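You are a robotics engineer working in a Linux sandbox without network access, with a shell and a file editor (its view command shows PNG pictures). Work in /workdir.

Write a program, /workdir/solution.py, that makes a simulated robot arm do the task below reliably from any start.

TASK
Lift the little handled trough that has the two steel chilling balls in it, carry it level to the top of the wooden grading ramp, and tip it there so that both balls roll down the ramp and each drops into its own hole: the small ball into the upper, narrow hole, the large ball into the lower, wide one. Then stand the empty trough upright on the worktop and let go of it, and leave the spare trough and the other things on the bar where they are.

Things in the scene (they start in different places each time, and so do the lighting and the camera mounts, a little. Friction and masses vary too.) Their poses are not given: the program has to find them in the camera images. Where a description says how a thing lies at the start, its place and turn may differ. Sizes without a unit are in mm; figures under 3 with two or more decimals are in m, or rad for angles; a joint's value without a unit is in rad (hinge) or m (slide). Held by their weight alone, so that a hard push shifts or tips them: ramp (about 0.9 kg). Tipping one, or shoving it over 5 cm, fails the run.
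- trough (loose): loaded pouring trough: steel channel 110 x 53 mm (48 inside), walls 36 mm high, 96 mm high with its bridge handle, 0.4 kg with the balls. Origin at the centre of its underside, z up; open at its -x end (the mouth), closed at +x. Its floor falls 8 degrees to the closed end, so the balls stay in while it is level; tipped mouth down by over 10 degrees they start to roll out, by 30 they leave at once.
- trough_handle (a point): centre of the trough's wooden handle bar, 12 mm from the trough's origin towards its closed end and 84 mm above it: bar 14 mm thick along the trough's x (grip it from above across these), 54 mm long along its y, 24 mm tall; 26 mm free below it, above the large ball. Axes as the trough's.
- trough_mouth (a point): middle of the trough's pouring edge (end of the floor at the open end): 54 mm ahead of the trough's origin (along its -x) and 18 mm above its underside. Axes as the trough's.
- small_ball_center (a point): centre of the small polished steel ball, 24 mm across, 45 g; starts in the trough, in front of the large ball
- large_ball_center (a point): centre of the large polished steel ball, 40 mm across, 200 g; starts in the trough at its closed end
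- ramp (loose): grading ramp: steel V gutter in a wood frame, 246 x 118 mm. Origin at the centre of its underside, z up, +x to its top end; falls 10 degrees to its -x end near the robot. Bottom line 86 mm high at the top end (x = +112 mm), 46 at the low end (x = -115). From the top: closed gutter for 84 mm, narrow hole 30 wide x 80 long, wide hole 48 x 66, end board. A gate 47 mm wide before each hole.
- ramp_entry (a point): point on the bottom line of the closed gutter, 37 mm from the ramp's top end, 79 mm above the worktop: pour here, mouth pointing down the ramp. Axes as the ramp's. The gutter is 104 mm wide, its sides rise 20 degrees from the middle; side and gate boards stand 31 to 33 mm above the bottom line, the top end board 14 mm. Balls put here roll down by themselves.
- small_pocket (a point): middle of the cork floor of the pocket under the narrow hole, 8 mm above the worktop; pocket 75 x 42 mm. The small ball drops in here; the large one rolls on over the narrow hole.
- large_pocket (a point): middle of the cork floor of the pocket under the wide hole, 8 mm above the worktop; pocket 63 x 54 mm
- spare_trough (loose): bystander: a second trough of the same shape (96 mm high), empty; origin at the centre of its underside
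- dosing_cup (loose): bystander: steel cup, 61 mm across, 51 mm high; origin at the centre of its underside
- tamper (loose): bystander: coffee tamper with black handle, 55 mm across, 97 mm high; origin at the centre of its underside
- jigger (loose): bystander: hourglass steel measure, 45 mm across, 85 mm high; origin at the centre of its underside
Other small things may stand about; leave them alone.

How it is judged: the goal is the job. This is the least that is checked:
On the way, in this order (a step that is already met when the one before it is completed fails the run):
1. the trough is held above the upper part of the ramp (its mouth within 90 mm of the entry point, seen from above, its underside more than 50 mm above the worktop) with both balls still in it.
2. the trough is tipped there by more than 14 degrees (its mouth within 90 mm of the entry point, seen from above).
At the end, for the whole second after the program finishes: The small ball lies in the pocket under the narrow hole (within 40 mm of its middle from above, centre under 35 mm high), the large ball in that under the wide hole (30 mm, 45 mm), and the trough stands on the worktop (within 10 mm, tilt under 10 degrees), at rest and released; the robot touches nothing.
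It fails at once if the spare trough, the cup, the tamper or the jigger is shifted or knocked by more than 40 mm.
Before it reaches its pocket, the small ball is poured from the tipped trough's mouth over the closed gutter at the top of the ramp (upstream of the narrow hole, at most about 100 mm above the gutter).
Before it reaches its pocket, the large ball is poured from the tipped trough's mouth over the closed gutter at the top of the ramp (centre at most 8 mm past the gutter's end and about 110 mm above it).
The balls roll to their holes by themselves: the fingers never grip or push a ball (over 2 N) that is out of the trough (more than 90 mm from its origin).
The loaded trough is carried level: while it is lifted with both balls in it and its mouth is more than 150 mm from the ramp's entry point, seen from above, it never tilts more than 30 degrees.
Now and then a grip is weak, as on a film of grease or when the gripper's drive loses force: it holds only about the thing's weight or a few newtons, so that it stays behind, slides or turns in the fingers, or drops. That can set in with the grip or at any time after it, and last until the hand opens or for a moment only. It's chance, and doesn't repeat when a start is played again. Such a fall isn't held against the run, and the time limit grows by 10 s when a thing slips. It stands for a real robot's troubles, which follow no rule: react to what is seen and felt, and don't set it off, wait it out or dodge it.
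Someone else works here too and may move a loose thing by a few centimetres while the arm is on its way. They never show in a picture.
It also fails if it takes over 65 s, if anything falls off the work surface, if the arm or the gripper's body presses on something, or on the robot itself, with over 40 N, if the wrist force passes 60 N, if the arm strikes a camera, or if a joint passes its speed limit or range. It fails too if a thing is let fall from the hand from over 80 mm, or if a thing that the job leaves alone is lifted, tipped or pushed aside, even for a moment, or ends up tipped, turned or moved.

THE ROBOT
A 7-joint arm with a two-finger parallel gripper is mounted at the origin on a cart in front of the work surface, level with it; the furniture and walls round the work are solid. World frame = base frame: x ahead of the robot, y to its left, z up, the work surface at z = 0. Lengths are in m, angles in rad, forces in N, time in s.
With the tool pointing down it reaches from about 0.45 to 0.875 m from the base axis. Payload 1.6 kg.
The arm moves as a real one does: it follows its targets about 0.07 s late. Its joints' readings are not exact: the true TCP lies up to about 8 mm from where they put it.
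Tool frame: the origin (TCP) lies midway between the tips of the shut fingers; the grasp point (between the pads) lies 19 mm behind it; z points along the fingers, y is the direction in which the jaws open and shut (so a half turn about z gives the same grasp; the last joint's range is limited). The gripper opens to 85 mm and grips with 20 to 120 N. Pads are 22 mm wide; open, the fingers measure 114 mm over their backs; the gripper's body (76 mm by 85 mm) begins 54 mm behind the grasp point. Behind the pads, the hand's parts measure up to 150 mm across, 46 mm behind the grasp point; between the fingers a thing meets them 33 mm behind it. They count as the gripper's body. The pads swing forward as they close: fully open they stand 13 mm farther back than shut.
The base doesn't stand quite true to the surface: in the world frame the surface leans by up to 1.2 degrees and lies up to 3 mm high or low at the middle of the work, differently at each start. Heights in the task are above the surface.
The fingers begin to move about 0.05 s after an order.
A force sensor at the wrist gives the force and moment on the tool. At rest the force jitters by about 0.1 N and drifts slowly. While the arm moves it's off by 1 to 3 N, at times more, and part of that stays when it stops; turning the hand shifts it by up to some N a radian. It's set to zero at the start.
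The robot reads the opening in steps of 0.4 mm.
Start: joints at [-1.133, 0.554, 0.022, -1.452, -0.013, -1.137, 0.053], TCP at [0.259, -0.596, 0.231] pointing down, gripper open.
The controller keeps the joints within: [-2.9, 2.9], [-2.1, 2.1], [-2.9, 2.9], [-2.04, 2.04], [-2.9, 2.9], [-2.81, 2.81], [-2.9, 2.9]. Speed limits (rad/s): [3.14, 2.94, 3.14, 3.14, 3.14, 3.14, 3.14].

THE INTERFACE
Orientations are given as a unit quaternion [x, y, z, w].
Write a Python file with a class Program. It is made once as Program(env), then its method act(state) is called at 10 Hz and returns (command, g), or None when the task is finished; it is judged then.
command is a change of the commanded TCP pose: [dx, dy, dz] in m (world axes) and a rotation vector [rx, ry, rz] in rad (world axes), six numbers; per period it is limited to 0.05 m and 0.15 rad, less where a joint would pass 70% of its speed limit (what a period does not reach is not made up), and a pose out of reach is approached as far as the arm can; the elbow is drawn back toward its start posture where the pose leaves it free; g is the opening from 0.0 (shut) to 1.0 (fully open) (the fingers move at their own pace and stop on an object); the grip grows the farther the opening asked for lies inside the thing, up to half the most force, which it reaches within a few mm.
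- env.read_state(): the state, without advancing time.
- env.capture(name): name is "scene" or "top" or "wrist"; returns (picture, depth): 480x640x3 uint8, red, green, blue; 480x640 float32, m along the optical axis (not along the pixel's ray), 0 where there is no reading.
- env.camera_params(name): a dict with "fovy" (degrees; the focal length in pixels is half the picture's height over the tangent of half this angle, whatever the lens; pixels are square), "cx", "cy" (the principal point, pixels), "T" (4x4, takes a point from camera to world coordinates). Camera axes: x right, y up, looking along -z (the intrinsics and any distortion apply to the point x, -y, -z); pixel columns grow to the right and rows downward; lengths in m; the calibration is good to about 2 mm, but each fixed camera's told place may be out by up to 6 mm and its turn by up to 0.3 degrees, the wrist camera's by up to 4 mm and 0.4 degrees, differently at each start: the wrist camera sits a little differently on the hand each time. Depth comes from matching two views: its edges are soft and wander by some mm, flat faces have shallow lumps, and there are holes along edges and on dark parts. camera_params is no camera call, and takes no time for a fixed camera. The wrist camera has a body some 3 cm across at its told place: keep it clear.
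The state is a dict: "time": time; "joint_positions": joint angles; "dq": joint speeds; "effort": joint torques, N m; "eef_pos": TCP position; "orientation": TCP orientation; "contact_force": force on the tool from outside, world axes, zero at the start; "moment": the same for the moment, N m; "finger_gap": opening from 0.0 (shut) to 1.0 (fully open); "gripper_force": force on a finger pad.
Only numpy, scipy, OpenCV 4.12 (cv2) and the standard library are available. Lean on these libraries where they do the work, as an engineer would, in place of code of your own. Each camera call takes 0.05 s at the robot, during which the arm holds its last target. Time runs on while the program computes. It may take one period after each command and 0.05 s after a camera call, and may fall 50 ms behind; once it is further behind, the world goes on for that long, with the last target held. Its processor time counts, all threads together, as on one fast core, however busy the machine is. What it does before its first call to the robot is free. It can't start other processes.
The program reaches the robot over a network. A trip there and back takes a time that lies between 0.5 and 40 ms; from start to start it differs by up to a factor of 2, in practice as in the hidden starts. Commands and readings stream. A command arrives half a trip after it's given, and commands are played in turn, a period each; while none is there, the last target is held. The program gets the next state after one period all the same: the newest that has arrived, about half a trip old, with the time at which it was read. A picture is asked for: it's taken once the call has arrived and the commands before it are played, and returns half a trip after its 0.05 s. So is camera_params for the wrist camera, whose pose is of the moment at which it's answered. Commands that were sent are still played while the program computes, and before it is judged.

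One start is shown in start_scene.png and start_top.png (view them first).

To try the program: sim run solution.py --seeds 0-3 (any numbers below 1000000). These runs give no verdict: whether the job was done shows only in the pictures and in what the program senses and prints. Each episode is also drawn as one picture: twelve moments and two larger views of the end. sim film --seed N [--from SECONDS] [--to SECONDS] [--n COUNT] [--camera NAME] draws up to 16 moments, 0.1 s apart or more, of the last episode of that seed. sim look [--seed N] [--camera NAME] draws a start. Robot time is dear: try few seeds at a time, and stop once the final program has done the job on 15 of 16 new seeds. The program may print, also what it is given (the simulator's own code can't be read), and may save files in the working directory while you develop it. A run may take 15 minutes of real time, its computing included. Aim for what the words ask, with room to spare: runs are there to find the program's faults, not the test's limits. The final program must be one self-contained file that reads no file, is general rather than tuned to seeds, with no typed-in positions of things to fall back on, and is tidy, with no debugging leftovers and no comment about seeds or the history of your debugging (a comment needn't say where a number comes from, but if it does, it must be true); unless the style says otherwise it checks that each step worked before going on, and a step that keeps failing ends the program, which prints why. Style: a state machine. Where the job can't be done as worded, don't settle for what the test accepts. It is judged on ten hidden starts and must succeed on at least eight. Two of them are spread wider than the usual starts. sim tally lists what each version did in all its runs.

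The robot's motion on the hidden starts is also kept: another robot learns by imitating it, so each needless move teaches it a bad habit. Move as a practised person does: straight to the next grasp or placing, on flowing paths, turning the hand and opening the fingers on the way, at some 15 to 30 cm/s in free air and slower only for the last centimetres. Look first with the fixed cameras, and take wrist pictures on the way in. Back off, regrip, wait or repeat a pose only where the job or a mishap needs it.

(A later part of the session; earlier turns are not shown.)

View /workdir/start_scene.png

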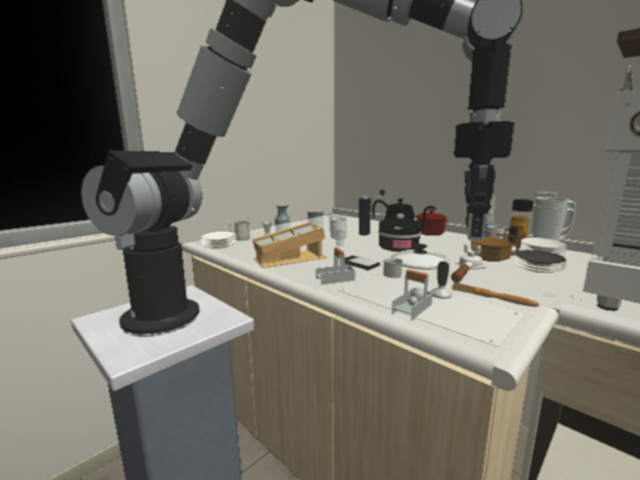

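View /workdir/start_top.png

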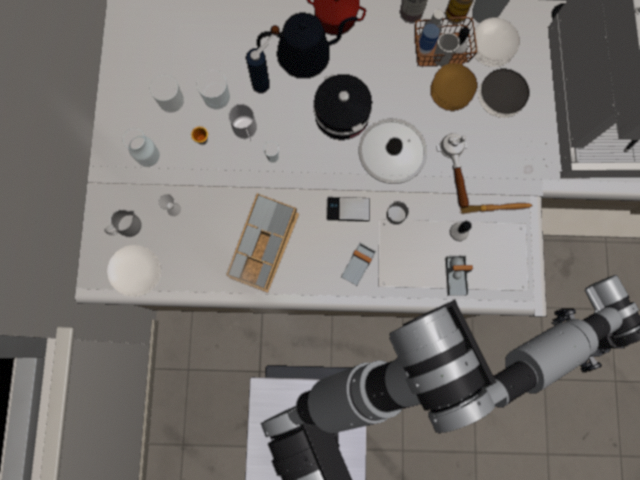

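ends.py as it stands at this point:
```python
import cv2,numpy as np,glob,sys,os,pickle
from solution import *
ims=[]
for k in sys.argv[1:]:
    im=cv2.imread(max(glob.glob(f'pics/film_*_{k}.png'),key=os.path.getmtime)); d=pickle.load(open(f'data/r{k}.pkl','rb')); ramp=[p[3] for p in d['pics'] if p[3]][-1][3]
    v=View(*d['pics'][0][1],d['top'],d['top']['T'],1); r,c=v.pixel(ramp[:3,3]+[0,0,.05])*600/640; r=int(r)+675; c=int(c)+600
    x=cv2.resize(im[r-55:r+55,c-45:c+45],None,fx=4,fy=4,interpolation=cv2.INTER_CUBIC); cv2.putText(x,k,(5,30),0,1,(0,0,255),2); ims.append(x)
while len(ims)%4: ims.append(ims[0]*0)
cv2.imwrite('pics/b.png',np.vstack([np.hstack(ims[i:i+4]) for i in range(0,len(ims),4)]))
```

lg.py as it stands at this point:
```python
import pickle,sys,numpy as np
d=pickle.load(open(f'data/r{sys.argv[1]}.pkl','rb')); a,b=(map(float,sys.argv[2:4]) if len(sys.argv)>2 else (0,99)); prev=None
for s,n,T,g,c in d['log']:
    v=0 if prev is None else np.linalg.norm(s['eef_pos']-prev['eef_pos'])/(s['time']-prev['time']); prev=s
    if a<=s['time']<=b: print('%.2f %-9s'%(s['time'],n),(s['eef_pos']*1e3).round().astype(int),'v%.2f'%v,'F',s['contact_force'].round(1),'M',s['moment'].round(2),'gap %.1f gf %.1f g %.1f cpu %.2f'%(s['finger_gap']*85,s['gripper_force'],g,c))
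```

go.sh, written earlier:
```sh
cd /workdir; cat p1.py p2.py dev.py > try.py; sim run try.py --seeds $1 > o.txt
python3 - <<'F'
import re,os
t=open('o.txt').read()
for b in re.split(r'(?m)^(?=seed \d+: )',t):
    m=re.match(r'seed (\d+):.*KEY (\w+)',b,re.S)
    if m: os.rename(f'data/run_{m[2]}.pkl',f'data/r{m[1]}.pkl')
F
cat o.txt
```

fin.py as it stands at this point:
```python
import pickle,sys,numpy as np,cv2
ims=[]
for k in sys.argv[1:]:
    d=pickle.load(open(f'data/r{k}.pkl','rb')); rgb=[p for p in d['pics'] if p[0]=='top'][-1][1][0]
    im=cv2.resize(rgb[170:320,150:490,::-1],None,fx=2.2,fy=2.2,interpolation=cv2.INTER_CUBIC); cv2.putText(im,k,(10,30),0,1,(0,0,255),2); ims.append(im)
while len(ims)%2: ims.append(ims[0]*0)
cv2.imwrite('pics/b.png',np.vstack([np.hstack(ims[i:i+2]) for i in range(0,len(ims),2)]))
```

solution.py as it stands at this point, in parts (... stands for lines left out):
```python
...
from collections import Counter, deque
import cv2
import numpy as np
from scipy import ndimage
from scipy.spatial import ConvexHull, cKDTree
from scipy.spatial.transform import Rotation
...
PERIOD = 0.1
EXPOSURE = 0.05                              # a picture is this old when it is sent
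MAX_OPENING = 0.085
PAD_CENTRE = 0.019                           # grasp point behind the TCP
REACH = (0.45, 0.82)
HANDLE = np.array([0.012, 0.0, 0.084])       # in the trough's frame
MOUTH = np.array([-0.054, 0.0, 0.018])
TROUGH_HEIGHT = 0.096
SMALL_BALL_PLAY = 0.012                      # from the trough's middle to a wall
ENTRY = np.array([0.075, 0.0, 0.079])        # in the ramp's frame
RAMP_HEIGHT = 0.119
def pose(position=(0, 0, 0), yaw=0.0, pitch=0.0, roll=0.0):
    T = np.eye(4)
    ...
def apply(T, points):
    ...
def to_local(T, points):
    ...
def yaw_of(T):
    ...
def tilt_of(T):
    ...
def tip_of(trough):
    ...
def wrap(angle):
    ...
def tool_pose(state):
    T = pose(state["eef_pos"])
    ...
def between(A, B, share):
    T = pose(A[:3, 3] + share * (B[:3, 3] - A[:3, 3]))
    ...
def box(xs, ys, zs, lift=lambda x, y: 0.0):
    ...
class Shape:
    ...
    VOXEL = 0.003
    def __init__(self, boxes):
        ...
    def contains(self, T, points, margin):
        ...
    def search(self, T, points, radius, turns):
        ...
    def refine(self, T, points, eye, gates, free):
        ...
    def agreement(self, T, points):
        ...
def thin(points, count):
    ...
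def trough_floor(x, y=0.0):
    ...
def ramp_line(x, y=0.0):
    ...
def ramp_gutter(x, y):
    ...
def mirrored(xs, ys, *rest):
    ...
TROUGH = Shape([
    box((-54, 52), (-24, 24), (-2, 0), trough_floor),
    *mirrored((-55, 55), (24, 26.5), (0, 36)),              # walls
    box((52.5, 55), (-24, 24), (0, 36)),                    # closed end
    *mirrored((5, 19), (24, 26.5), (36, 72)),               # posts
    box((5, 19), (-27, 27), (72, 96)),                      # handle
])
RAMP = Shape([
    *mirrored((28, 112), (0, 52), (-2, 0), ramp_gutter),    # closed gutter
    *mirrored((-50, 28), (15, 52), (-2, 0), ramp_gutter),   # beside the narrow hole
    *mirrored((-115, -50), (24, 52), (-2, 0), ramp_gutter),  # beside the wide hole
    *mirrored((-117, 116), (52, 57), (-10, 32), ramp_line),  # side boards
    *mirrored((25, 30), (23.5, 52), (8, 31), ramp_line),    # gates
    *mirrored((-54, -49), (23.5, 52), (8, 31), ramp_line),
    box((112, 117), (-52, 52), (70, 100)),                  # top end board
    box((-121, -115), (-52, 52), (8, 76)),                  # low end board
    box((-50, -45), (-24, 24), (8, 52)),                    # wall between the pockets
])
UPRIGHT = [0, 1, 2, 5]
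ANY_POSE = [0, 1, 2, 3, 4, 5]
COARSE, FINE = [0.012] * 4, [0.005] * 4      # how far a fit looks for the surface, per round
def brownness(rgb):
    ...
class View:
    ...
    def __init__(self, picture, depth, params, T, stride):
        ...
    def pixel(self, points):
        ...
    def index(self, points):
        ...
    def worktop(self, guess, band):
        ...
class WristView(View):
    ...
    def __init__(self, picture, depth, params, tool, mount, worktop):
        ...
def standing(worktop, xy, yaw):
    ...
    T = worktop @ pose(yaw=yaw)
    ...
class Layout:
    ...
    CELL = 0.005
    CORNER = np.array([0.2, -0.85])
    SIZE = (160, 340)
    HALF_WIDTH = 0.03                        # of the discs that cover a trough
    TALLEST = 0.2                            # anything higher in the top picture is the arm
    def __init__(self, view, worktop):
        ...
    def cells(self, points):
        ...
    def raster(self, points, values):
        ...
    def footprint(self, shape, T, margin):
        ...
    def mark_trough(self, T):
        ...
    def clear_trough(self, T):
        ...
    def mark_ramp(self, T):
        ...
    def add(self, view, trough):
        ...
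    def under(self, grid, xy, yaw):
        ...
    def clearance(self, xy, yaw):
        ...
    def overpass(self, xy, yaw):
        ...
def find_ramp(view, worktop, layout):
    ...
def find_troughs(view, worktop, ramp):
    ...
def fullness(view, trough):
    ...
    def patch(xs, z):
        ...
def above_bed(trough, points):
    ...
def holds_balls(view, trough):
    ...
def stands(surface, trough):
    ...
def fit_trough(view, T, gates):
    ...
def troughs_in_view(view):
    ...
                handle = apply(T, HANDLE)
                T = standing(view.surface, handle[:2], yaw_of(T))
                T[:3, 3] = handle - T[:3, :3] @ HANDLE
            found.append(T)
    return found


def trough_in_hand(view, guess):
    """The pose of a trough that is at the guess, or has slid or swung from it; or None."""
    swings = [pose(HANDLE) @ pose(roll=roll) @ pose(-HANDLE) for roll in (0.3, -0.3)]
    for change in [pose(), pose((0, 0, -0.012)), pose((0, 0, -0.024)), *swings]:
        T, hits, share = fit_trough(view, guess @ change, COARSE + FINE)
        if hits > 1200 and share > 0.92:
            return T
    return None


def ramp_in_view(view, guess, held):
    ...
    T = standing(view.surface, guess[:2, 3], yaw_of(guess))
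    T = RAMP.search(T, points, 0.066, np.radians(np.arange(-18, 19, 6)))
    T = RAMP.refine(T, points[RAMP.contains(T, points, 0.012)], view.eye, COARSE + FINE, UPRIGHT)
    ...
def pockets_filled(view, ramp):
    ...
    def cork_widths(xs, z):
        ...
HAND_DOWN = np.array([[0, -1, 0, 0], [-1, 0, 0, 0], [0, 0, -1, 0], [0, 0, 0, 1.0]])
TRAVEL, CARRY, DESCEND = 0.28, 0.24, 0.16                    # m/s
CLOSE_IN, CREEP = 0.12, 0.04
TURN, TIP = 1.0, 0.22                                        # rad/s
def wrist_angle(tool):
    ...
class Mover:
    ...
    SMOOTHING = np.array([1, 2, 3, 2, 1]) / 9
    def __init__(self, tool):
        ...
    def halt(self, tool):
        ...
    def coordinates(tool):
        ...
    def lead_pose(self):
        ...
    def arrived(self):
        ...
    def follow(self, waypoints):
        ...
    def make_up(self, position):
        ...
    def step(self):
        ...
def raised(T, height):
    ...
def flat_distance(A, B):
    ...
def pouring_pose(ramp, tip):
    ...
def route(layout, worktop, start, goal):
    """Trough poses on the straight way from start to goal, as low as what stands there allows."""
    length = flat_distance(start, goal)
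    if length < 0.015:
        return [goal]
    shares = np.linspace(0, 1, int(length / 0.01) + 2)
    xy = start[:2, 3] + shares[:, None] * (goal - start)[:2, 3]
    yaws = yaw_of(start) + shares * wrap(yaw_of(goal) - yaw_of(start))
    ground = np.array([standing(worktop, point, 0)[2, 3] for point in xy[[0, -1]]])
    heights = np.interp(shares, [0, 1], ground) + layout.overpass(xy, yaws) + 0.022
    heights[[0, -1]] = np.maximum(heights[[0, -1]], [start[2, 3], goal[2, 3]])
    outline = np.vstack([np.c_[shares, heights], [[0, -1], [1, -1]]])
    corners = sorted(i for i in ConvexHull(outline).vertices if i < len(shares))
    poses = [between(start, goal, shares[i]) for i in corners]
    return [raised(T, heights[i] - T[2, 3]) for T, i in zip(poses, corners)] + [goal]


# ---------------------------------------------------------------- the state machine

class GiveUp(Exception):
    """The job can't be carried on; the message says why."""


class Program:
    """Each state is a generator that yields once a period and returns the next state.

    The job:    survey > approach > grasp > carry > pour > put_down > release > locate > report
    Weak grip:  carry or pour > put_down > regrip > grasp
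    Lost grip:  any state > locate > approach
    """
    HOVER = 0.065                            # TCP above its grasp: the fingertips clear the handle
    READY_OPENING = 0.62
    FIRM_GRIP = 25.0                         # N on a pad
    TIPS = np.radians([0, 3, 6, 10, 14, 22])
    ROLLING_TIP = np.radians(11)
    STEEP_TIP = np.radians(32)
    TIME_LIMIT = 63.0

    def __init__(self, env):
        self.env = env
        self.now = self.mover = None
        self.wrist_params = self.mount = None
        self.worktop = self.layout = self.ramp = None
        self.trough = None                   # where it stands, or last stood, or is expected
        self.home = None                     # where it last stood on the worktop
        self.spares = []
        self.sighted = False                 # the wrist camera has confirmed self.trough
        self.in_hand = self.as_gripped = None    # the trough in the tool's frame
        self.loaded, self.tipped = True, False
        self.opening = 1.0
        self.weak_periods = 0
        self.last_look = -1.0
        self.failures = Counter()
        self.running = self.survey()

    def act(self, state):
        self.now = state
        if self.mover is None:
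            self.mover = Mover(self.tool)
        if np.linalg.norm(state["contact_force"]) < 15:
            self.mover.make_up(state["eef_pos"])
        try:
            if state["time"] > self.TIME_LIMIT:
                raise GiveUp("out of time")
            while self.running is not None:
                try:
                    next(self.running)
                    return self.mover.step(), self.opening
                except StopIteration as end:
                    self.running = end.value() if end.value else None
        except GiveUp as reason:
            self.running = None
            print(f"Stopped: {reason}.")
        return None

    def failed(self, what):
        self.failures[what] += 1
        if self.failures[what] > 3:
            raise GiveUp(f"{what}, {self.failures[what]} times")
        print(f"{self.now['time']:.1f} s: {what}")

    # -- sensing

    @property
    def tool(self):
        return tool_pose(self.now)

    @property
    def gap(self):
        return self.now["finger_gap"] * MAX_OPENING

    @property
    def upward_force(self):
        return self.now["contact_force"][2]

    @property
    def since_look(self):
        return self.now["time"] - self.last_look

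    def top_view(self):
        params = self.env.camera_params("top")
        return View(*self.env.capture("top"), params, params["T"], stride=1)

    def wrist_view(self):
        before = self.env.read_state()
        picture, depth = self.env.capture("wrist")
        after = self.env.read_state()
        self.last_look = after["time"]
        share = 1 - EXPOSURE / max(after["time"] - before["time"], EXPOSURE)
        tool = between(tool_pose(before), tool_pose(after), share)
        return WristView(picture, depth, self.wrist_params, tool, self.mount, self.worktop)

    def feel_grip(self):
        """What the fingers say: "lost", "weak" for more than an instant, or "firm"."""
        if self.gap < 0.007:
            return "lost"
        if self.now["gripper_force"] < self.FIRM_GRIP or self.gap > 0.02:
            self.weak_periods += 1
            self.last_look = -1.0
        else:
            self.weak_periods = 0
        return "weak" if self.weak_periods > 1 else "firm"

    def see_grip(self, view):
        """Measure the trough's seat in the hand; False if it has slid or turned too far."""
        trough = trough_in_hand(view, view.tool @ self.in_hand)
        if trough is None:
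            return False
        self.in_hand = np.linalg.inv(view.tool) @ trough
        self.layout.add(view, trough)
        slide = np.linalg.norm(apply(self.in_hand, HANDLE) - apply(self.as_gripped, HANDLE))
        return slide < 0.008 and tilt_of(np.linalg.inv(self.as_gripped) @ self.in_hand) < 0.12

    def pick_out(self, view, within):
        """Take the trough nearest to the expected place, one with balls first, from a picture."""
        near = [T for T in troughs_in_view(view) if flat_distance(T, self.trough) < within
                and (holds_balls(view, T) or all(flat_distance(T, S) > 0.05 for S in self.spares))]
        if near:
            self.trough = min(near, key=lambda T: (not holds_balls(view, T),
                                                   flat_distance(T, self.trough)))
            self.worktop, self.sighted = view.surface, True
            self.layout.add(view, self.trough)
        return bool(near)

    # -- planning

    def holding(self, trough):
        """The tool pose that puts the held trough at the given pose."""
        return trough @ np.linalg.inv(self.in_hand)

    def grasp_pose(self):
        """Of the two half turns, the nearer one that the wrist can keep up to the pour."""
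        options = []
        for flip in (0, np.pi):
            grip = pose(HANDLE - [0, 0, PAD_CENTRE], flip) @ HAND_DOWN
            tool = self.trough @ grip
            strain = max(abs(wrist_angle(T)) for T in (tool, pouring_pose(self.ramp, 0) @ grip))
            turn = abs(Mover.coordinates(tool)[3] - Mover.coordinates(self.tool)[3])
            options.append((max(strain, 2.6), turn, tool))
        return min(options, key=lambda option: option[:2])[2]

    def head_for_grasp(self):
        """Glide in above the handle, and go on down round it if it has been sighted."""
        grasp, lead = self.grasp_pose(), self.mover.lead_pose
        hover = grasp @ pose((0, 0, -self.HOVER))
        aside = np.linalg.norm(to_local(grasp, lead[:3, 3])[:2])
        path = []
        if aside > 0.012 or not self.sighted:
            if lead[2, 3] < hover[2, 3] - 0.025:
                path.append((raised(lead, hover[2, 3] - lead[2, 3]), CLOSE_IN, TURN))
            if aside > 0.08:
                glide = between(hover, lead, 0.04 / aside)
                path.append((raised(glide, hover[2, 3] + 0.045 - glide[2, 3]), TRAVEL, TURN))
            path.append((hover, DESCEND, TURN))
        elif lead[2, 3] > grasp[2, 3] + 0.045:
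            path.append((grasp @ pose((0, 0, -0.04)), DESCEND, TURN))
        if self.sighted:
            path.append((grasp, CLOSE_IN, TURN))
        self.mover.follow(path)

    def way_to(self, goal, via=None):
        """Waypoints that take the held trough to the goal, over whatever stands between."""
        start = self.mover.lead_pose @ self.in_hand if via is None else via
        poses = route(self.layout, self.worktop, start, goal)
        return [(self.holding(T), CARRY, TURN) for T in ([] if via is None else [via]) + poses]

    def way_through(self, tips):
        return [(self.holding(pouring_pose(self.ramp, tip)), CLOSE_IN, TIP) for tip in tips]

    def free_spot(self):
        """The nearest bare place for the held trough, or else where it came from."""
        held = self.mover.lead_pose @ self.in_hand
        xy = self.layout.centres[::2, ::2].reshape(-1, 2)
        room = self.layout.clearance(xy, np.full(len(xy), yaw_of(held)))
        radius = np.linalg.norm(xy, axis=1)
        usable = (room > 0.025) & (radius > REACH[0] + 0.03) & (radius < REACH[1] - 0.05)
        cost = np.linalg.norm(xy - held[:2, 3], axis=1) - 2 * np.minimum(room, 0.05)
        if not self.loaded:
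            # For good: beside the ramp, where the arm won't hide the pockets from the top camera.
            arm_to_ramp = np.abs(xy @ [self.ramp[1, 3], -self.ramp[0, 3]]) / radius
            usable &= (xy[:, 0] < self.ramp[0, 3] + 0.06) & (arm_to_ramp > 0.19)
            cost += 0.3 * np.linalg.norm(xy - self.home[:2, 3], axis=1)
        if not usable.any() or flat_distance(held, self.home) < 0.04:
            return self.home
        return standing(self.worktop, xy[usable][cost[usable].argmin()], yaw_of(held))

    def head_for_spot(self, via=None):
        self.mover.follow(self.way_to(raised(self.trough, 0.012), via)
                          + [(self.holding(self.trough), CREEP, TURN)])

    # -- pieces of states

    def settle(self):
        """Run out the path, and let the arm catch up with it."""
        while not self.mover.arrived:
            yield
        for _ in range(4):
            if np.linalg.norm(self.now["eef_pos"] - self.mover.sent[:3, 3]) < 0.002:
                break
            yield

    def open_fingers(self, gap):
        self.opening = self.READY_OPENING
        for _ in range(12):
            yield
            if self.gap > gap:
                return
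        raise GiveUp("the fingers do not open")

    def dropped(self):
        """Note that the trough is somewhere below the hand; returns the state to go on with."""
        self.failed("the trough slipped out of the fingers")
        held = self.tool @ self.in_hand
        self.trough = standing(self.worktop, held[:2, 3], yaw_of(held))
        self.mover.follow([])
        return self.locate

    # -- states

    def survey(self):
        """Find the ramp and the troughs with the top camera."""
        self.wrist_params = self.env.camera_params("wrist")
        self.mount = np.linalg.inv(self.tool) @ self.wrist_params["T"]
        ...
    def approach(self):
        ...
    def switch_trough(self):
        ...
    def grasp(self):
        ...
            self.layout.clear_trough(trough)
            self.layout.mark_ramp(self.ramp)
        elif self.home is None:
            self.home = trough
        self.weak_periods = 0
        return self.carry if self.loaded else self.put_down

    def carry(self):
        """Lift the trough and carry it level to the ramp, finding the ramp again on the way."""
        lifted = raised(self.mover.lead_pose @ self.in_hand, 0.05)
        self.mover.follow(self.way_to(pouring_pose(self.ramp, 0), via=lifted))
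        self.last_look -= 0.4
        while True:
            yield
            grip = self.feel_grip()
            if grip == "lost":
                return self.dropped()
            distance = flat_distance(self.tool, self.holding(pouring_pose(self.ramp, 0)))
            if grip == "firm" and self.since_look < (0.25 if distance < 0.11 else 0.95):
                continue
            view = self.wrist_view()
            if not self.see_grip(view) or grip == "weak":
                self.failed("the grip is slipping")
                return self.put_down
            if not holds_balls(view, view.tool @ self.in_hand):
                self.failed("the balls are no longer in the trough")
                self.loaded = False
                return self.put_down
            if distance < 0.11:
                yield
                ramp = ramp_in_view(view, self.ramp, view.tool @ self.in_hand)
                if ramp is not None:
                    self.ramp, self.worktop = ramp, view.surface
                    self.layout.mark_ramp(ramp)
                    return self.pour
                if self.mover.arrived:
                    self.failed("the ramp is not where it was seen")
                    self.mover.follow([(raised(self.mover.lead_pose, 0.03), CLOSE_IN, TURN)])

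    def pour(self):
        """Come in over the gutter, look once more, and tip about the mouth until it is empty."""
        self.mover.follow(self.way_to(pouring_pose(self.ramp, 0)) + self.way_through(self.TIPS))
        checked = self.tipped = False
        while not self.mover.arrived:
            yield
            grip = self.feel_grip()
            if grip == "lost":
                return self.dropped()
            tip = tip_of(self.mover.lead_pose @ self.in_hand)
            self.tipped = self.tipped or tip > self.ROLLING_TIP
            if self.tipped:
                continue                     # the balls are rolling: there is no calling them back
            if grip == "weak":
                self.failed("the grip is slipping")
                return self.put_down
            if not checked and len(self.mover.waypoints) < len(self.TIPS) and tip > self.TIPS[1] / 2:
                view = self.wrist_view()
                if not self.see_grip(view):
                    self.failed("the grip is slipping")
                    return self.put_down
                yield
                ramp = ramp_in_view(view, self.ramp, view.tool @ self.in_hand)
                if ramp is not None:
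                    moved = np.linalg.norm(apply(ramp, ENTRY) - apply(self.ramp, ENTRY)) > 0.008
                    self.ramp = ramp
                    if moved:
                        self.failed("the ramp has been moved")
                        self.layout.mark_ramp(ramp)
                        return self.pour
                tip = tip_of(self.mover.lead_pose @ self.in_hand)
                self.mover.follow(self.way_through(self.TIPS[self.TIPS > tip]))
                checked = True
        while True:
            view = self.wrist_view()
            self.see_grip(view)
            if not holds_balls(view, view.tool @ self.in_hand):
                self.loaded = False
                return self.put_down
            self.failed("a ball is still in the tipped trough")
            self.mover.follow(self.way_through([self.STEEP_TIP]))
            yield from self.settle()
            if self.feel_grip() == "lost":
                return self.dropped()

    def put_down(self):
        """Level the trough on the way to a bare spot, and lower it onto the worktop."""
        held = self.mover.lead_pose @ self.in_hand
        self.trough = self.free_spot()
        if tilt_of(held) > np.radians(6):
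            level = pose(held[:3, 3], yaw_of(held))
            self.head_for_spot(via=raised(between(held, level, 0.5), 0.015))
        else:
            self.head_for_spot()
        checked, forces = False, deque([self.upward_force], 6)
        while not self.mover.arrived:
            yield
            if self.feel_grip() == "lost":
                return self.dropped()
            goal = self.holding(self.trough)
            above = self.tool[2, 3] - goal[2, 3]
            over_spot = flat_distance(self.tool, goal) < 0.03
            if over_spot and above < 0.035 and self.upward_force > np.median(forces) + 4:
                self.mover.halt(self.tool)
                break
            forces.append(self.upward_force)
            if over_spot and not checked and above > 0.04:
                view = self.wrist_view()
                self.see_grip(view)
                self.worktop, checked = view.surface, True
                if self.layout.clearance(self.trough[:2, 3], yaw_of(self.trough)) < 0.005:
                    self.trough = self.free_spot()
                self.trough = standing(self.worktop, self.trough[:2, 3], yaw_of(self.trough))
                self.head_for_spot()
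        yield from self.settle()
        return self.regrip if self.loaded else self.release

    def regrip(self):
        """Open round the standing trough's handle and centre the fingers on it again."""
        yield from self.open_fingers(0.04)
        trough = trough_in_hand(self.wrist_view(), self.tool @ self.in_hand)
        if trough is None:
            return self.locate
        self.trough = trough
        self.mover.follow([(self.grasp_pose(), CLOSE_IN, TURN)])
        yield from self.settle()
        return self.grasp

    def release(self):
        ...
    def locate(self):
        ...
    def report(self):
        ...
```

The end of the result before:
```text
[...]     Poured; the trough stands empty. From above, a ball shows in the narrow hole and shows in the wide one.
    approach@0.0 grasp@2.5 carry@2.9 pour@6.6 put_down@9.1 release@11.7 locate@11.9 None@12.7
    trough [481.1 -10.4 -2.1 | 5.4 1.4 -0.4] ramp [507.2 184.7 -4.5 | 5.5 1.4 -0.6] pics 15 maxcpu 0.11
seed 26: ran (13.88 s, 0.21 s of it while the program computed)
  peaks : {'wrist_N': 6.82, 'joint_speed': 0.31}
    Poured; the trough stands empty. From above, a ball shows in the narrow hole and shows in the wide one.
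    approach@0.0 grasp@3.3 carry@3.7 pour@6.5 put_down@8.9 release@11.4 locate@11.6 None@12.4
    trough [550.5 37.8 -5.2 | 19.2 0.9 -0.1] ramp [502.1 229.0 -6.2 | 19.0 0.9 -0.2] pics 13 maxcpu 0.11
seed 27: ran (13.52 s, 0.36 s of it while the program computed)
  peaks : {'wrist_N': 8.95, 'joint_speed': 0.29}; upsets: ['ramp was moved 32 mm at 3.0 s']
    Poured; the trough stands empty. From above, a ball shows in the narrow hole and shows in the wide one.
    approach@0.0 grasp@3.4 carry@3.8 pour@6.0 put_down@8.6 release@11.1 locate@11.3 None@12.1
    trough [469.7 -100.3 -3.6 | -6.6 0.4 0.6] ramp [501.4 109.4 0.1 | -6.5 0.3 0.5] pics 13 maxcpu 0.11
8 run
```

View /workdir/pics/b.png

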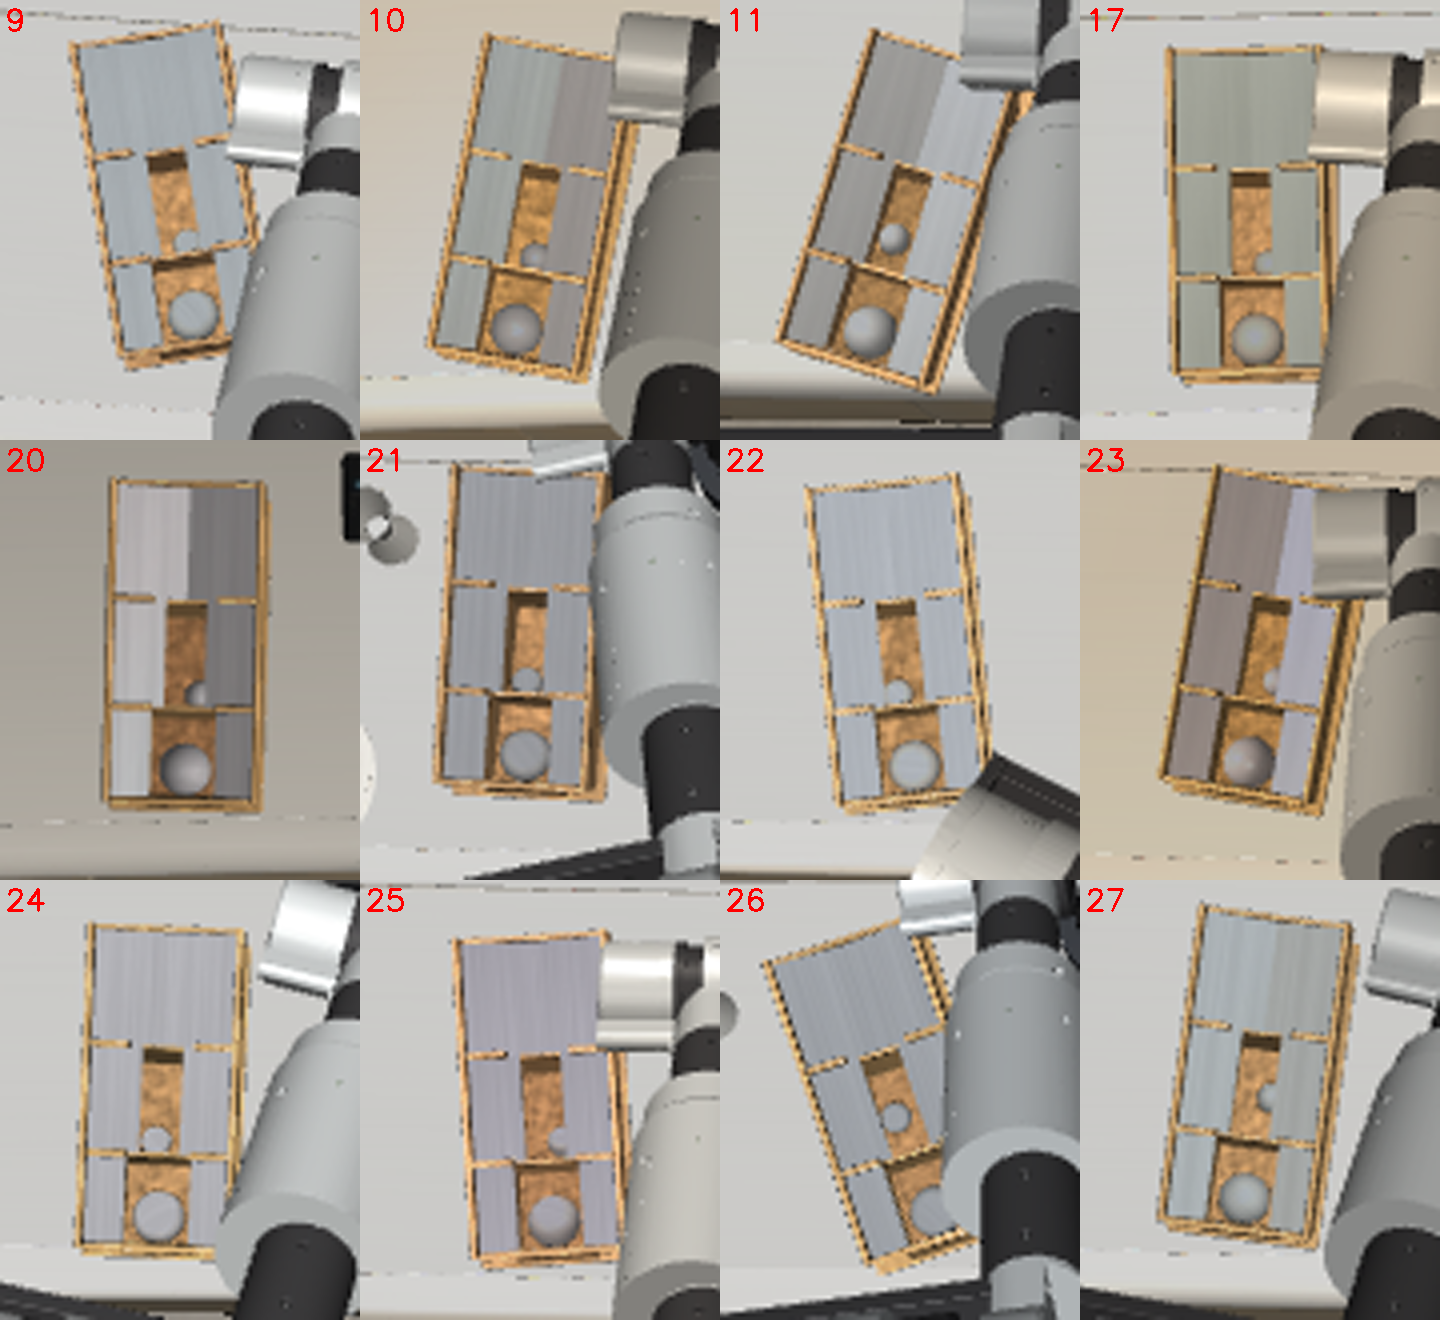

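```bash
cd /workdir; python3 ends.py 12 15 13 14 16 18 19; cp pics/b.png pics/c.png
bash go.sh 1 "('carry',0.1,0.25,4)" | grep -v drawn; bash go.sh 2 "('carry',1.6,0.25,3)"| grep -v drawn; bash go.sh 4 "('carry',1.2,0.150,99)"| grep -v drawn; bash go.sh 7 "('put_down',1.2,0.25,3)"| grep -v drawn;  bash go.sh 8 "('pour',0.7,0.150,99)"| grep -v drawn
```

View /workdir/pics/c.png

```text
seed 1: ran (16.82 s, 0.18 s of it while the program computed)
  peaks : {'wrist_N': 27.65, 'joint_speed': 0.3}
    INJECTED 3.8
    4.0 s: the grip is slipping
    4.5 s: the trough slipped out of the fingers
    Poured; the trough stands empty. From above, a ball shows in the narrow hole and shows in the wide one.
    approach@0.0 grasp@3.2 carry@3.6 put_down@4.0 locate@4.5 approach@5.3 grasp@6.4 carry@6.8 pour@9.4 put_down@11.8 release@14.4 locate@14.6 None@15.4
    trough [491.2 19.1 -2.9 | 10.6 1.6 0.2] ramp [500.3 215.3 -3.5 | 10.7 1.6 0.1] pics 18 maxcpu 0.13
1 run
seed 2: ran (17.8 s, 0.47 s of it while the program computed)
  peaks : {'wrist_N': 6.01, 'joint_speed': 0.29}
    INJECTED 5.275
    5.5 s: the grip is slipping
    5.9 s: the trough slipped out of the fingers
    Poured; the trough stands empty. From above, a ball shows in the narrow hole and shows in the wide one.
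    approach@0.0 grasp@3.3 carry@3.7 put_down@5.5 locate@5.9 approach@6.3 grasp@8.0 carry@8.4 pour@10.6 put_down@13.0 release@15.3 locate@15.5 None@16.3
    trough [530.0 50.0 -2.9 | 1.8 0.7 0.7] ramp [475.3 241.1 0.8 | 1.2 0.7 0.5] pics 22 maxcpu 0.13
1 run
seed 4: ran (13.32 s, 0.35 s of it while the program computed)
  peaks : {'wrist_N': 8.2, 'joint_speed': 0.3}
    INJECTED 4.9
    Poured; the trough stands empty. From above, a ball shows in the narrow hole and shows in the wide one.
    approach@0.0 grasp@3.2 carry@3.6 pour@6.3 put_down@8.7 release@10.9 locate@11.1 None@11.9
    trough [570.3 49.9 -5.7 | -10.4 1.3 -0.5] ramp [517.5 244.3 -5.9 | -10.8 1.2 -0.6] pics 13 maxcpu 0.14
1 run
seed 7: ran (13.01 s, 0.18 s of it while the program computed)
  peaks : {'wrist_N': 5.99, 'joint_speed': 0.25}
    INJECTED 10.5
    11.1 s: the trough slipped out of the fingers
    Poured; the trough stands empty. From above, a ball shows in the narrow hole and shows in the wide one.
    approach@0.0 grasp@2.9 carry@3.3 pour@6.8 put_down@9.2 locate@11.1 None@11.6
    trough [564.3 149.0 0.3 | 1.0 0.3 0.8] ramp [495.8 312.5 2.8 | 1.1 0.2 0.8] pics 14 maxcpu 0.10
1 run
seed 8: ran (13.67 s, 0.2 s of it while the program computed)
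  peaks : {'wrist_N': 4.69, 'joint_speed': 0.29}
    INJECTED 6.9083
    Poured; the trough stands empty. From above, a ball shows in the narrow hole and shows in the wide one.
    approach@0.0 grasp@3.0 carry@3.4 pour@6.2 put_down@8.6 release@11.2 locate@11.4 None@12.2
    trough [511.1 0.2 -2.3 | 2.2 1.4 -0.1] ramp [538.3 199.7 -2.4 | 2.6 1.3 -0.2] pics 13 maxcpu 0.12
1 run
```

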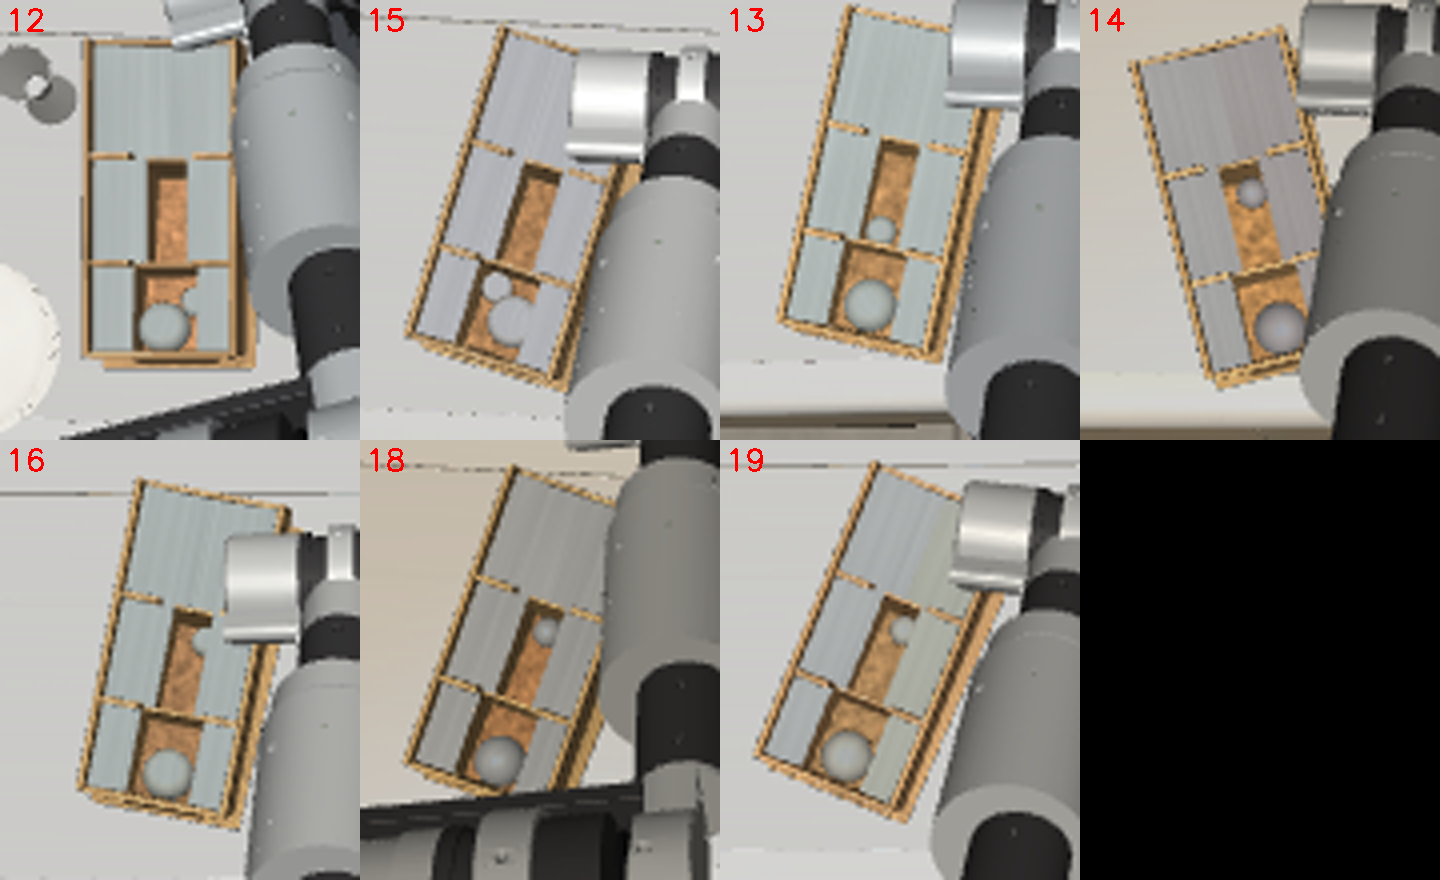

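```bash
cd /workdir; python3 lg.py 4 4.8 5.4; python3 - <<'E'
def cut(s,a,b,new):
    i=s.index(a); j=s.index(b,i) if b else len(s); return s[:i]+new+s[j:]
def rep(s,a,b):
    assert a in s,a; return s.replace(a,b)
s=open('p1.py').read()
s=rep(s,'def trough_in_hand','''def handle_between_pads(view):
    x, y, z = to_local(view.tool, view.points[view.wood & view.valid]).T
    return ((np.abs(x) < 0.04) & (np.abs(y) < 0.02) & (z < -0.003)).sum() > 30


def trough_in_hand''')
open('p1.py','w').write(s)
s=open('p2.py').read()
s=cut(s,'    def see_grip','    def pick_out','''    def see_grip(self, view):
        """Measure the trough's seat in the hand: "lost", "weak" if it has shifted, or "firm"."""
        if not handle_between_pads(view):
            return "lost"
        trough = trough_in_hand(view, view.tool @ self.in_hand)
        if trough is None:
            return "weak"
        self.in_hand = np.linalg.inv(view.tool) @ trough
        self.layout.add(view, trough)
        slide = np.linalg.norm(apply(self.in_hand, HANDLE) - apply(self.as_gripped, HANDLE))
        swing = tilt_of(np.linalg.inv(self.as_gripped) @ self.in_hand)
        return "firm" if slide < 0.008 and swing < 0.12 and self.weak_periods < 2 else "weak"

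''')
s=cut(s,'    def dropped','    # -- states','''    def after_slip(self, grip):
        """The state to go on with: set a slipping trough down, or look for a lost one."""
        if grip == "weak":
            self.failed("the grip is slipping")
            return self.put_down
        self.failed("the trough slipped out of the fingers")
        held = self.tool @ self.in_hand
        self.trough = standing(self.worktop, held[:2, 3], yaw_of(held))
        sinking = max(0.0, self.tool[2, 3] - self.mover.sent[2, 3])
        self.mover.halt(raised(self.mover.sent, sinking))
        return self.locate

''')
s=cut(s,'    def carry(self)','    def regrip','''    def carry(self):
        """Lift the trough and carry it level to the ramp, finding the ramp again on the way."""
        lifted = raised(self.mover.lead_pose @ self.in_hand, 0.05)
        self.mover.follow(self.way_to(pouring_pose(self.ramp, 0), via=lifted))
        look_after = 0.55
        while True:
            yield
            if self.feel_grip() == "lost":
                return self.after_slip("lost")
            near = flat_distance(self.tool, self.holding(pouring_pose(self.ramp, 0))) < 0.11
            if not self.weak_periods and self.since_look < (0.25 if near else look_after):
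                continue
            view, look_after = self.wrist_view(), 0.95
            grip = self.see_grip(view)
            if grip != "firm":
                return self.after_slip(grip)
            if not holds_balls(view, view.tool @ self.in_hand):
                self.failed("the balls are no longer in the trough")
                self.loaded = False
                return self.put_down
            if near:
                yield
                if self.update_ramp(view):
                    return self.pour
                if self.mover.arrived:
                    self.failed("the ramp is not where it was seen")
                    self.mover.follow([(raised(self.mover.lead_pose, 0.03), CLOSE_IN, TURN)])

    def pour(self):
        """Come in over the gutter, look once more, and tip about the mouth until it is empty."""
        self.mover.follow(self.way_to(pouring_pose(self.ramp, 0)) + self.way_through(self.TIPS))
        checked = self.tipped = False
        while not self.mover.arrived:
            yield
            grip = self.feel_grip()
            # Once the balls roll there is no calling them back, however weak the grip.
            self.tipped = self.tipped or (checked and self.planned_tip > self.ROLLING_TIP)
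            if grip == "lost":
                return self.after_slip(grip)
            due = not checked and len(self.mover.waypoints) < len(self.TIPS)
            if self.tipped or not (self.weak_periods or due):
                continue
            view = self.wrist_view()
            grip = self.see_grip(view)
            if grip != "firm":
                return self.after_slip(grip)
            if due:
                yield
                entry = apply(self.ramp, ENTRY)
                self.update_ramp(view)
                if np.linalg.norm(apply(self.ramp, ENTRY) - entry) > 0.008:
                    self.failed("the ramp has been moved")
                    return self.pour
                self.mover.follow(self.way_through(self.TIPS[self.TIPS > self.planned_tip]))
                checked = True
        while True:
            view = self.wrist_view()
            if self.see_grip(view) == "lost":
                return self.after_slip("lost")
            if not holds_balls(view, view.tool @ self.in_hand):
                self.loaded = False
                return self.put_down
            self.failed("a ball is still in the tipped trough")
            self.mover.follow(self.way_through([self.STEEP_TIP]))
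            yield from self.settle()

    def put_down(self):
        """Level the trough on the way to a bare spot, and lower it onto the worktop."""
        held, via = self.mover.lead_pose @ self.in_hand, None
        if tilt_of(held) > np.radians(6):
            via = raised(between(held, pose(held[:3, 3], yaw_of(held)), 0.5), 0.015)
        self.trough = self.free_spot()
        self.head_for_spot(via)
        checked, forces = False, deque([self.upward_force], 6)
        while not self.mover.arrived:
            yield
            if self.feel_grip() == "lost":
                return self.after_slip("lost")
            goal = self.holding(self.trough)
            above = self.tool[2, 3] - goal[2, 3]
            over_spot = flat_distance(self.tool, goal) < 0.03
            if over_spot and self.upward_force > np.median(forces) + (4 if above < 0.035 else 8):
                self.mover.halt(self.tool)
                break
            forces.append(self.upward_force)
            due = over_spot and not checked and above > 0.04
            if due or (self.weak_periods and self.since_look > 0.25):
                view = self.wrist_view()
                if self.see_grip(view) == "lost":
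                    return self.after_slip("lost")
                if due:
                    self.worktop, checked = view.surface, True
                    if self.layout.clearance(self.trough[:2, 3], yaw_of(self.trough)) < 0.005:
                        self.trough = self.free_spot()
                    self.trough = standing(self.worktop, self.trough[:2, 3], yaw_of(self.trough))
                if self.mover.waypoints:
                    self.head_for_spot()
        yield from self.settle()
        return self.regrip if self.loaded else self.release

''')
s=rep(s,"            self.last_look = -1.0\n        else:","        else:")
s=cut(s,'    def feel_grip','    def see_grip','''    def feel_grip(self):
        """What the fingers say this period: "lost", "weak" or "firm"."""
        weak = self.now["gripper_force"] < self.FIRM_GRIP or self.gap > 0.02
        self.weak_periods = self.weak_periods + 1 if weak else 0
        return "lost" if self.gap < 0.007 else "weak" if weak else "firm"

''')
s=rep(s,'    # -- planning\n','''    def update_ramp(self, view):
        ramp = ramp_in_view(view, self.ramp, view.tool @ self.in_hand)
        if ramp is not None:
            self.ramp, self.worktop = ramp, view.surface
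            self.layout.mark_ramp(ramp)
        return ramp is not None

    # -- planning

    @property
    def planned_tip(self):
        return tip_of(self.mover.lead_pose @ self.in_hand)
''')
s=rep(s,'''        self.mover.follow(self.way_to(raised(self.trough, 0.012), via)
                          + [(self.holding(self.trough), CREEP, TURN)])''','''        above, held = raised(self.trough, 0.012), self.mover.lead_pose @ self.in_hand
        landing = flat_distance(held, above) < 0.005 and held[2, 3] < above[2, 3]
        self.mover.follow(([] if landing else self.way_to(above, via))
                          + [(self.holding(self.trough), CREEP, TURN)])''')
s=rep(s,"        self.last_look = -1.0\n","        self.last_look = 0.0\n")
open('p2.py','w').write(s)
E
cat p1.py p2.py > solution.py; cat > t6.py <<'E'
from solution import *
import pickle
for k in (1,2,5,7,20):
    d=pickle.load(open(f'data/r{k}.pkl','rb')); o=[]
    for n,im,t,x in d['pics']:
        if x:
            v=WristView(*im,d['wrist'],x[0],d['mount'],x[2]); a,b,c=to_local(v.tool,v.points[v.wood&v.valid]).T
            o.append('%.1f:%d'%(t,((abs(a)<.04)&(abs(b)<.02)&(c<-.003)).sum()))
    print(k,*o)
E
python3 t6.py; bash go.sh 1 "('carry',0.1,0.25,4)" | grep -v drawn; bash go.sh 4 "('carry',1.2,0.163,99)"| grep -v drawn; python3 lg.py 4 4.8 9
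```

```text
4.80 carry     [ 497 -146  188] v0.25 F [ 0.   2.1 -3.6] M [ 0.1   0.04 -0.  ] gap 13.0 gf 58.5 g 0.0 cpu 0.00
4.90 carry     [ 507 -124  189] v0.24 F [ 0.4  2.9 -4.6] M [ 0.1   0.02 -0.02] gap 13.0 gf 58.5 g 0.0 cpu 0.00
5.00 carry     [ 518 -103  190] v0.24 F [-0.2  3.1 -4.5] M [0.11 0.04 0.  ] gap 13.0 gf 58.5 g 0.0 cpu 0.00
5.10 carry     [529 -82 191] v0.24 F [-0.   3.3 -5. ] M [ 0.1   0.04 -0.01] gap 13.0 gf 58.5 g 0.0 cpu 0.00
5.20 carry     [540 -60 192] v0.24 F [-0.3  2.3 -5. ] M [ 0.09  0.04 -0.  ] gap 13.0 gf 58.5 g 0.0 cpu 0.00
5.30 carry     [551 -39 193] v0.24 F [-0.3  2.9 -4.4] M [ 0.09  0.05 -0.01] gap 13.0 gf 58.5 g 0.0 cpu 0.03
1 1.9:0 2.3:0 2.6:0 3.7:1042 4.0:1084 4.1:876 5.3:0 5.7:0 6.9:1064 7.5:1022 8.6:1053 9.3:1060 9.8:1063 11.8:1016 13.6:1053 15.4:0
2 1.6:0 2.0:0 2.3:0 2.6:0 3.7:978 4.4:949 5.4:998 5.6:0 6.3:1 6.7:0 7.0:0 7.4:0 8.4:952 9.1:995 10.1:997 10.5:1005 10.9:1001 13.1:992 14.5:992 16.4:4
5 1.8:0 2.2:0 2.5:0 2.9:0 4.4:935 6.6:943 7.0:966 7.4:986 9.3:921 10.3:966 12.7:0
7 1.6:0 2.0:0 2.3:0 3.4:980 4.0:970 5.1:967 6.2:932 6.7:974 7.2:956 9.3:997 10.8:11 11.6:2
20 1.2:0 1.6:0 1.9:0 3.0:936 3.6:982 4.7:983 5.8:976 6.1:966 6.6:992 8.7:967 10.5:979 12.2:0
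seed 1: ran (16.27 s, 0.18 s of it while the program computed)
  peaks : {'wrist_N': 5.7, 'joint_speed': 0.3}
    INJECTED 3.8
    4.0 s: the grip is slipping
    4.4 s: the trough slipped out of the fingers
    Poured; the trough stands empty. From above, a ball shows in the narrow hole and shows in the wide one.
    approach@0.0 grasp@3.2 carry@3.6 put_down@4.0 locate@4.4 approach@5.0 grasp@6.1 carry@6.5 pour@9.0 put_down@11.4 release@13.8 locate@14.0 None@14.8
    trough [501.0 19.1 -3.1 | 11.0 1.6 0.2] ramp [499.6 215.6 -3.6 | 11.1 1.6 0.1] pics 19 maxcpu 0.11
1 run
seed 4: ran (16.94 s, 0.31 s of it while the program computed)
  peaks : {'wrist_N': 7.12, 'joint_speed': 0.3}
    INJECTED 4.7667
    5.0 s: the grip is slipping
    Poured; the trough stands empty. From above, a ball shows in the narrow hole and shows in the wide one.
    approach@0.0 grasp@3.2 carry@3.6 put_down@5.0 regrip@6.7 grasp@7.6 carry@8.0 pour@9.8 put_down@12.3 release@14.5 locate@14.7 None@15.5
    trough [571.6 49.6 -5.9 | -10.7 1.3 -0.5] ramp [516.5 245.1 -5.9 | -10.8 1.2 -0.6] pics 22 maxcpu 0.11
1 run
4.87 carry     [ 508 -125  189] v0.24 F [ 0.4  3.7 -3.5] M [ 0.12  0.04 -0.  ] gap 13.8 gf 5.2 g 0.0 cpu 0.02
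5.02 put_down  [ 518 -103  190] v0.16 F [-1.2  1.2 -4.9] M [-0.06  0.16 -0.01] gap 13.8 gf 3.9 g 0.0 cpu 0.03
5.17 put_down  [528 -83 190] v0.14 F [-0.9  1.3 -4.5] M [-0.08  0.12 -0.01] gap 13.8 gf 3.8 g 0.0 cpu 0.00
5.28 put_down  [532 -67 190] v0.17 F [-0.2  2.7 -4.3] M [0.15 0.09 0.  ] gap 13.8 gf 3.9 g 0.0 cpu 0.00
5.38 put_down  [529 -53 187] v0.14 F [ 0.7  4.1 -3.9] M [ 0.25 -0.18 -0.  ] gap 13.8 gf 3.8 g 0.0 cpu 0.02
5.53 put_down  [517 -47 181] v0.10 F [ 1.5  2.1 -4.1] M [ 0.07 -0.27  0.01] gap 13.8 gf 3.8 g 0.0 cpu 0.03
5.67 put_down  [505 -46 170] v0.11 F [ 1.   2.4 -2.3] M [ 0.14 -0.09 -0.  ] gap 13.8 gf 3.7 g 0.0 cpu 0.00
5.78 put_down  [498 -46 154] v0.18 F [-1.4  2.3 -3.1] M [ 0.17  0.12 -0.02] gap 13.8 gf 3.8 g 0.0 cpu 0.00
5.88 put_down  [495 -46 132] v0.22 F [-1.   2.1 -4.3] M [ 0.17  0.07 -0.01] gap 13.8 gf 3.8 g 0.0 cpu 0.02
6.03 put_down  [495 -45 108] v0.16 F [-0.3  2.8 -3.4] M [ 0.18  0.04 -0.01] gap 13.8 gf 3.9 g 0.0 cpu 0.00
6.12 put_down  [496 -46  92] v0.17 F [-0.7  2.3 -5.2] M [ 0.16  0.02 -0.01] gap 13.8 gf 3.6 g 0.0 cpu 0.00
6.22 put_down  [494 -46  77] v0.14 F [-0.1  2.9 -4.9] M [ 0.16  0.05 -0.01] gap 13.8 gf 3.6 g 0.0 cpu 0.02
6.38 put_down  [495 -45  70] v0.05 F [-0.6  2.2 -4. ] M [ 0.15  0.04 -0.01] gap 13.8 gf 3.6 g 0.0 cpu 0.00
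6.47 put_down  [496 -45  67] v0.03 F [-0.4  2.5 -4.6] M [ 0.19  0.01 -0.01] gap 13.8 gf 3.6 g 0.0 cpu 0.00
6.58 put_down  [495 -46  65] v0.02 F [-0.4  2.8 -4.5] M [ 0.17  0.04 -0.  ] gap 13.8 gf 3.6 g 0.0 cpu 0.02
6.72 regrip    [495 -46  64] v0.01 F [-0.1  2.4 -4.2] M [ 0.15  0.02 -0.  ] gap 13.8 gf 3.7 g 0.6 cpu 0.00
6.83 regrip    [495 -46  64] v0.00 F [-0.4  2.5  0.2] M [ 0.11  0.01 -0.01] gap 19.9 gf 0.0 g 0.6 cpu 0.00
6.92 regrip    [495 -46  64] v0.00 F [0.  2.4 0.3] M [ 0.1  -0.02 -0.  ] gap 34.4 gf 0.0 g 0.6 cpu 0.00
7.03 regrip    [495 -46  64] v0.00 F [-0.1  2.4  0.3] M [ 0.1  -0.01 -0.01] gap 49.3 gf 0.0 g 0.6 cpu 0.02
7.18 regrip    [495 -45  64] v0.00 F [0.3 2.3 0.3] M [ 0.1  -0.02 -0.01] gap 52.7 gf 0.0 g 0.6 cpu 0.00
7.28 regrip    [495 -45  63] v0.01 F [0.5 2.6 0.2] M [ 0.11 -0.03 -0.01] gap 52.7 gf 0.0 g 0.6 cpu 0.00
7.38 regrip    [494 -44  62] v0.01 F [-0.   2.8 -0. ] M [ 0.12 -0.02 -0.02] gap 52.7 gf 0.0 g 0.6 cpu 0.00
7.48 regrip    [494 -45  62] v0.00 F [-0.4  2.4  0.1] M [ 0.07 -0.01 -0.02] gap 52.7 gf 0.0 g 0.6 cpu 0.00
7.58 grasp     [494 -45  62] v0.01 F [-0.4  2.5 -0.2] M [ 0.07 -0.   -0.01] gap 52.7 gf 0.0 g 0.0 cpu 0.00
7.68 grasp     [494 -45  62] v0.00 F [-0.3  2.3 -0.5] M [ 0.05 -0.   -0.01] gap 47.0 gf 0.0 g 0.0 cpu 0.00
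7.78 grasp     [494 -45  62] v0.00 F [-0.1  2.6 -0.4] M [ 0.07 -0.01 -0.01] gap 32.1 gf 0.0 g 0.0 cpu 0.00
7.88 grasp     [494 -45  62] v0.00 F [ 0.4  2.6 -0.4] M [ 0.08 -0.03 -0.01] gap 17.2 gf 0.0 g 0.0 cpu 0.00
7.98 carry     [494 -45  62] v0.01 F [ 2.7  2.4 -0.2] M [-0.04 -0.67 -0.02] gap 13.0 gf 58.3 g 0.0 cpu 0.03
8.13 carry     [493 -44  63] v0.01 F [ 0.2  2.6 -5.1] M [ 0.1  -0.04 -0.01] gap 13.0 gf 58.3 g 0.0 cpu 0.00
8.23 carry     [491 -44  66] v0.04 F [-0.3  2.8 -5.2] M [ 0.1   0.07 -0.02] gap 13.0 gf 58.4 g 0.0 cpu 0.00
8.33 carry     [491 -44  77] v0.11 F [-0.6  3.3 -5.6] M [ 0.08  0.02 -0.01] gap 13.0 gf 58.5 g 0.0 cpu 0.00
8.43 carry     [492 -43  96] v0.19 F [-1.   2.6 -5. ] M [ 0.07  0.02 -0.01] gap 13.0 gf 58.4 g 0.0 cpu 0.00
8.53 carry     [494 -42 119] v0.23 F [-1.6  2.1 -5.2] M [ 0.06  0.01 -0.02] gap 13.0 gf 58.5 g 0.0 cpu 0.00
8.63 carry     [496 -39 143] v0.24 F [-0.7  1.5 -4.7] M [ 0.03  0.03 -0.01] gap 13.0 gf 58.5 g 0.0 cpu 0.03
8.78 carry     [501 -34 164] v0.15 F [-0.9  2.1 -4.9] M [-0.    0.13 -0.  ] gap 13.0 gf 58.4 g 0.0 cpu 0.00
8.88 carry     [507 -25 176] v0.17 F [-0.4  2.  -3.5] M [ 0.02  0.05 -0.02] gap 13.0 gf 58.5 g 0.0 cpu 0.00
8.98 carry     [519  -9 185] v0.22 F [ 0.3  2.4 -4.3] M [ 0.03  0.04 -0.01] gap 13.0 gf 58.5 g 0.0 cpu 0.00
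```

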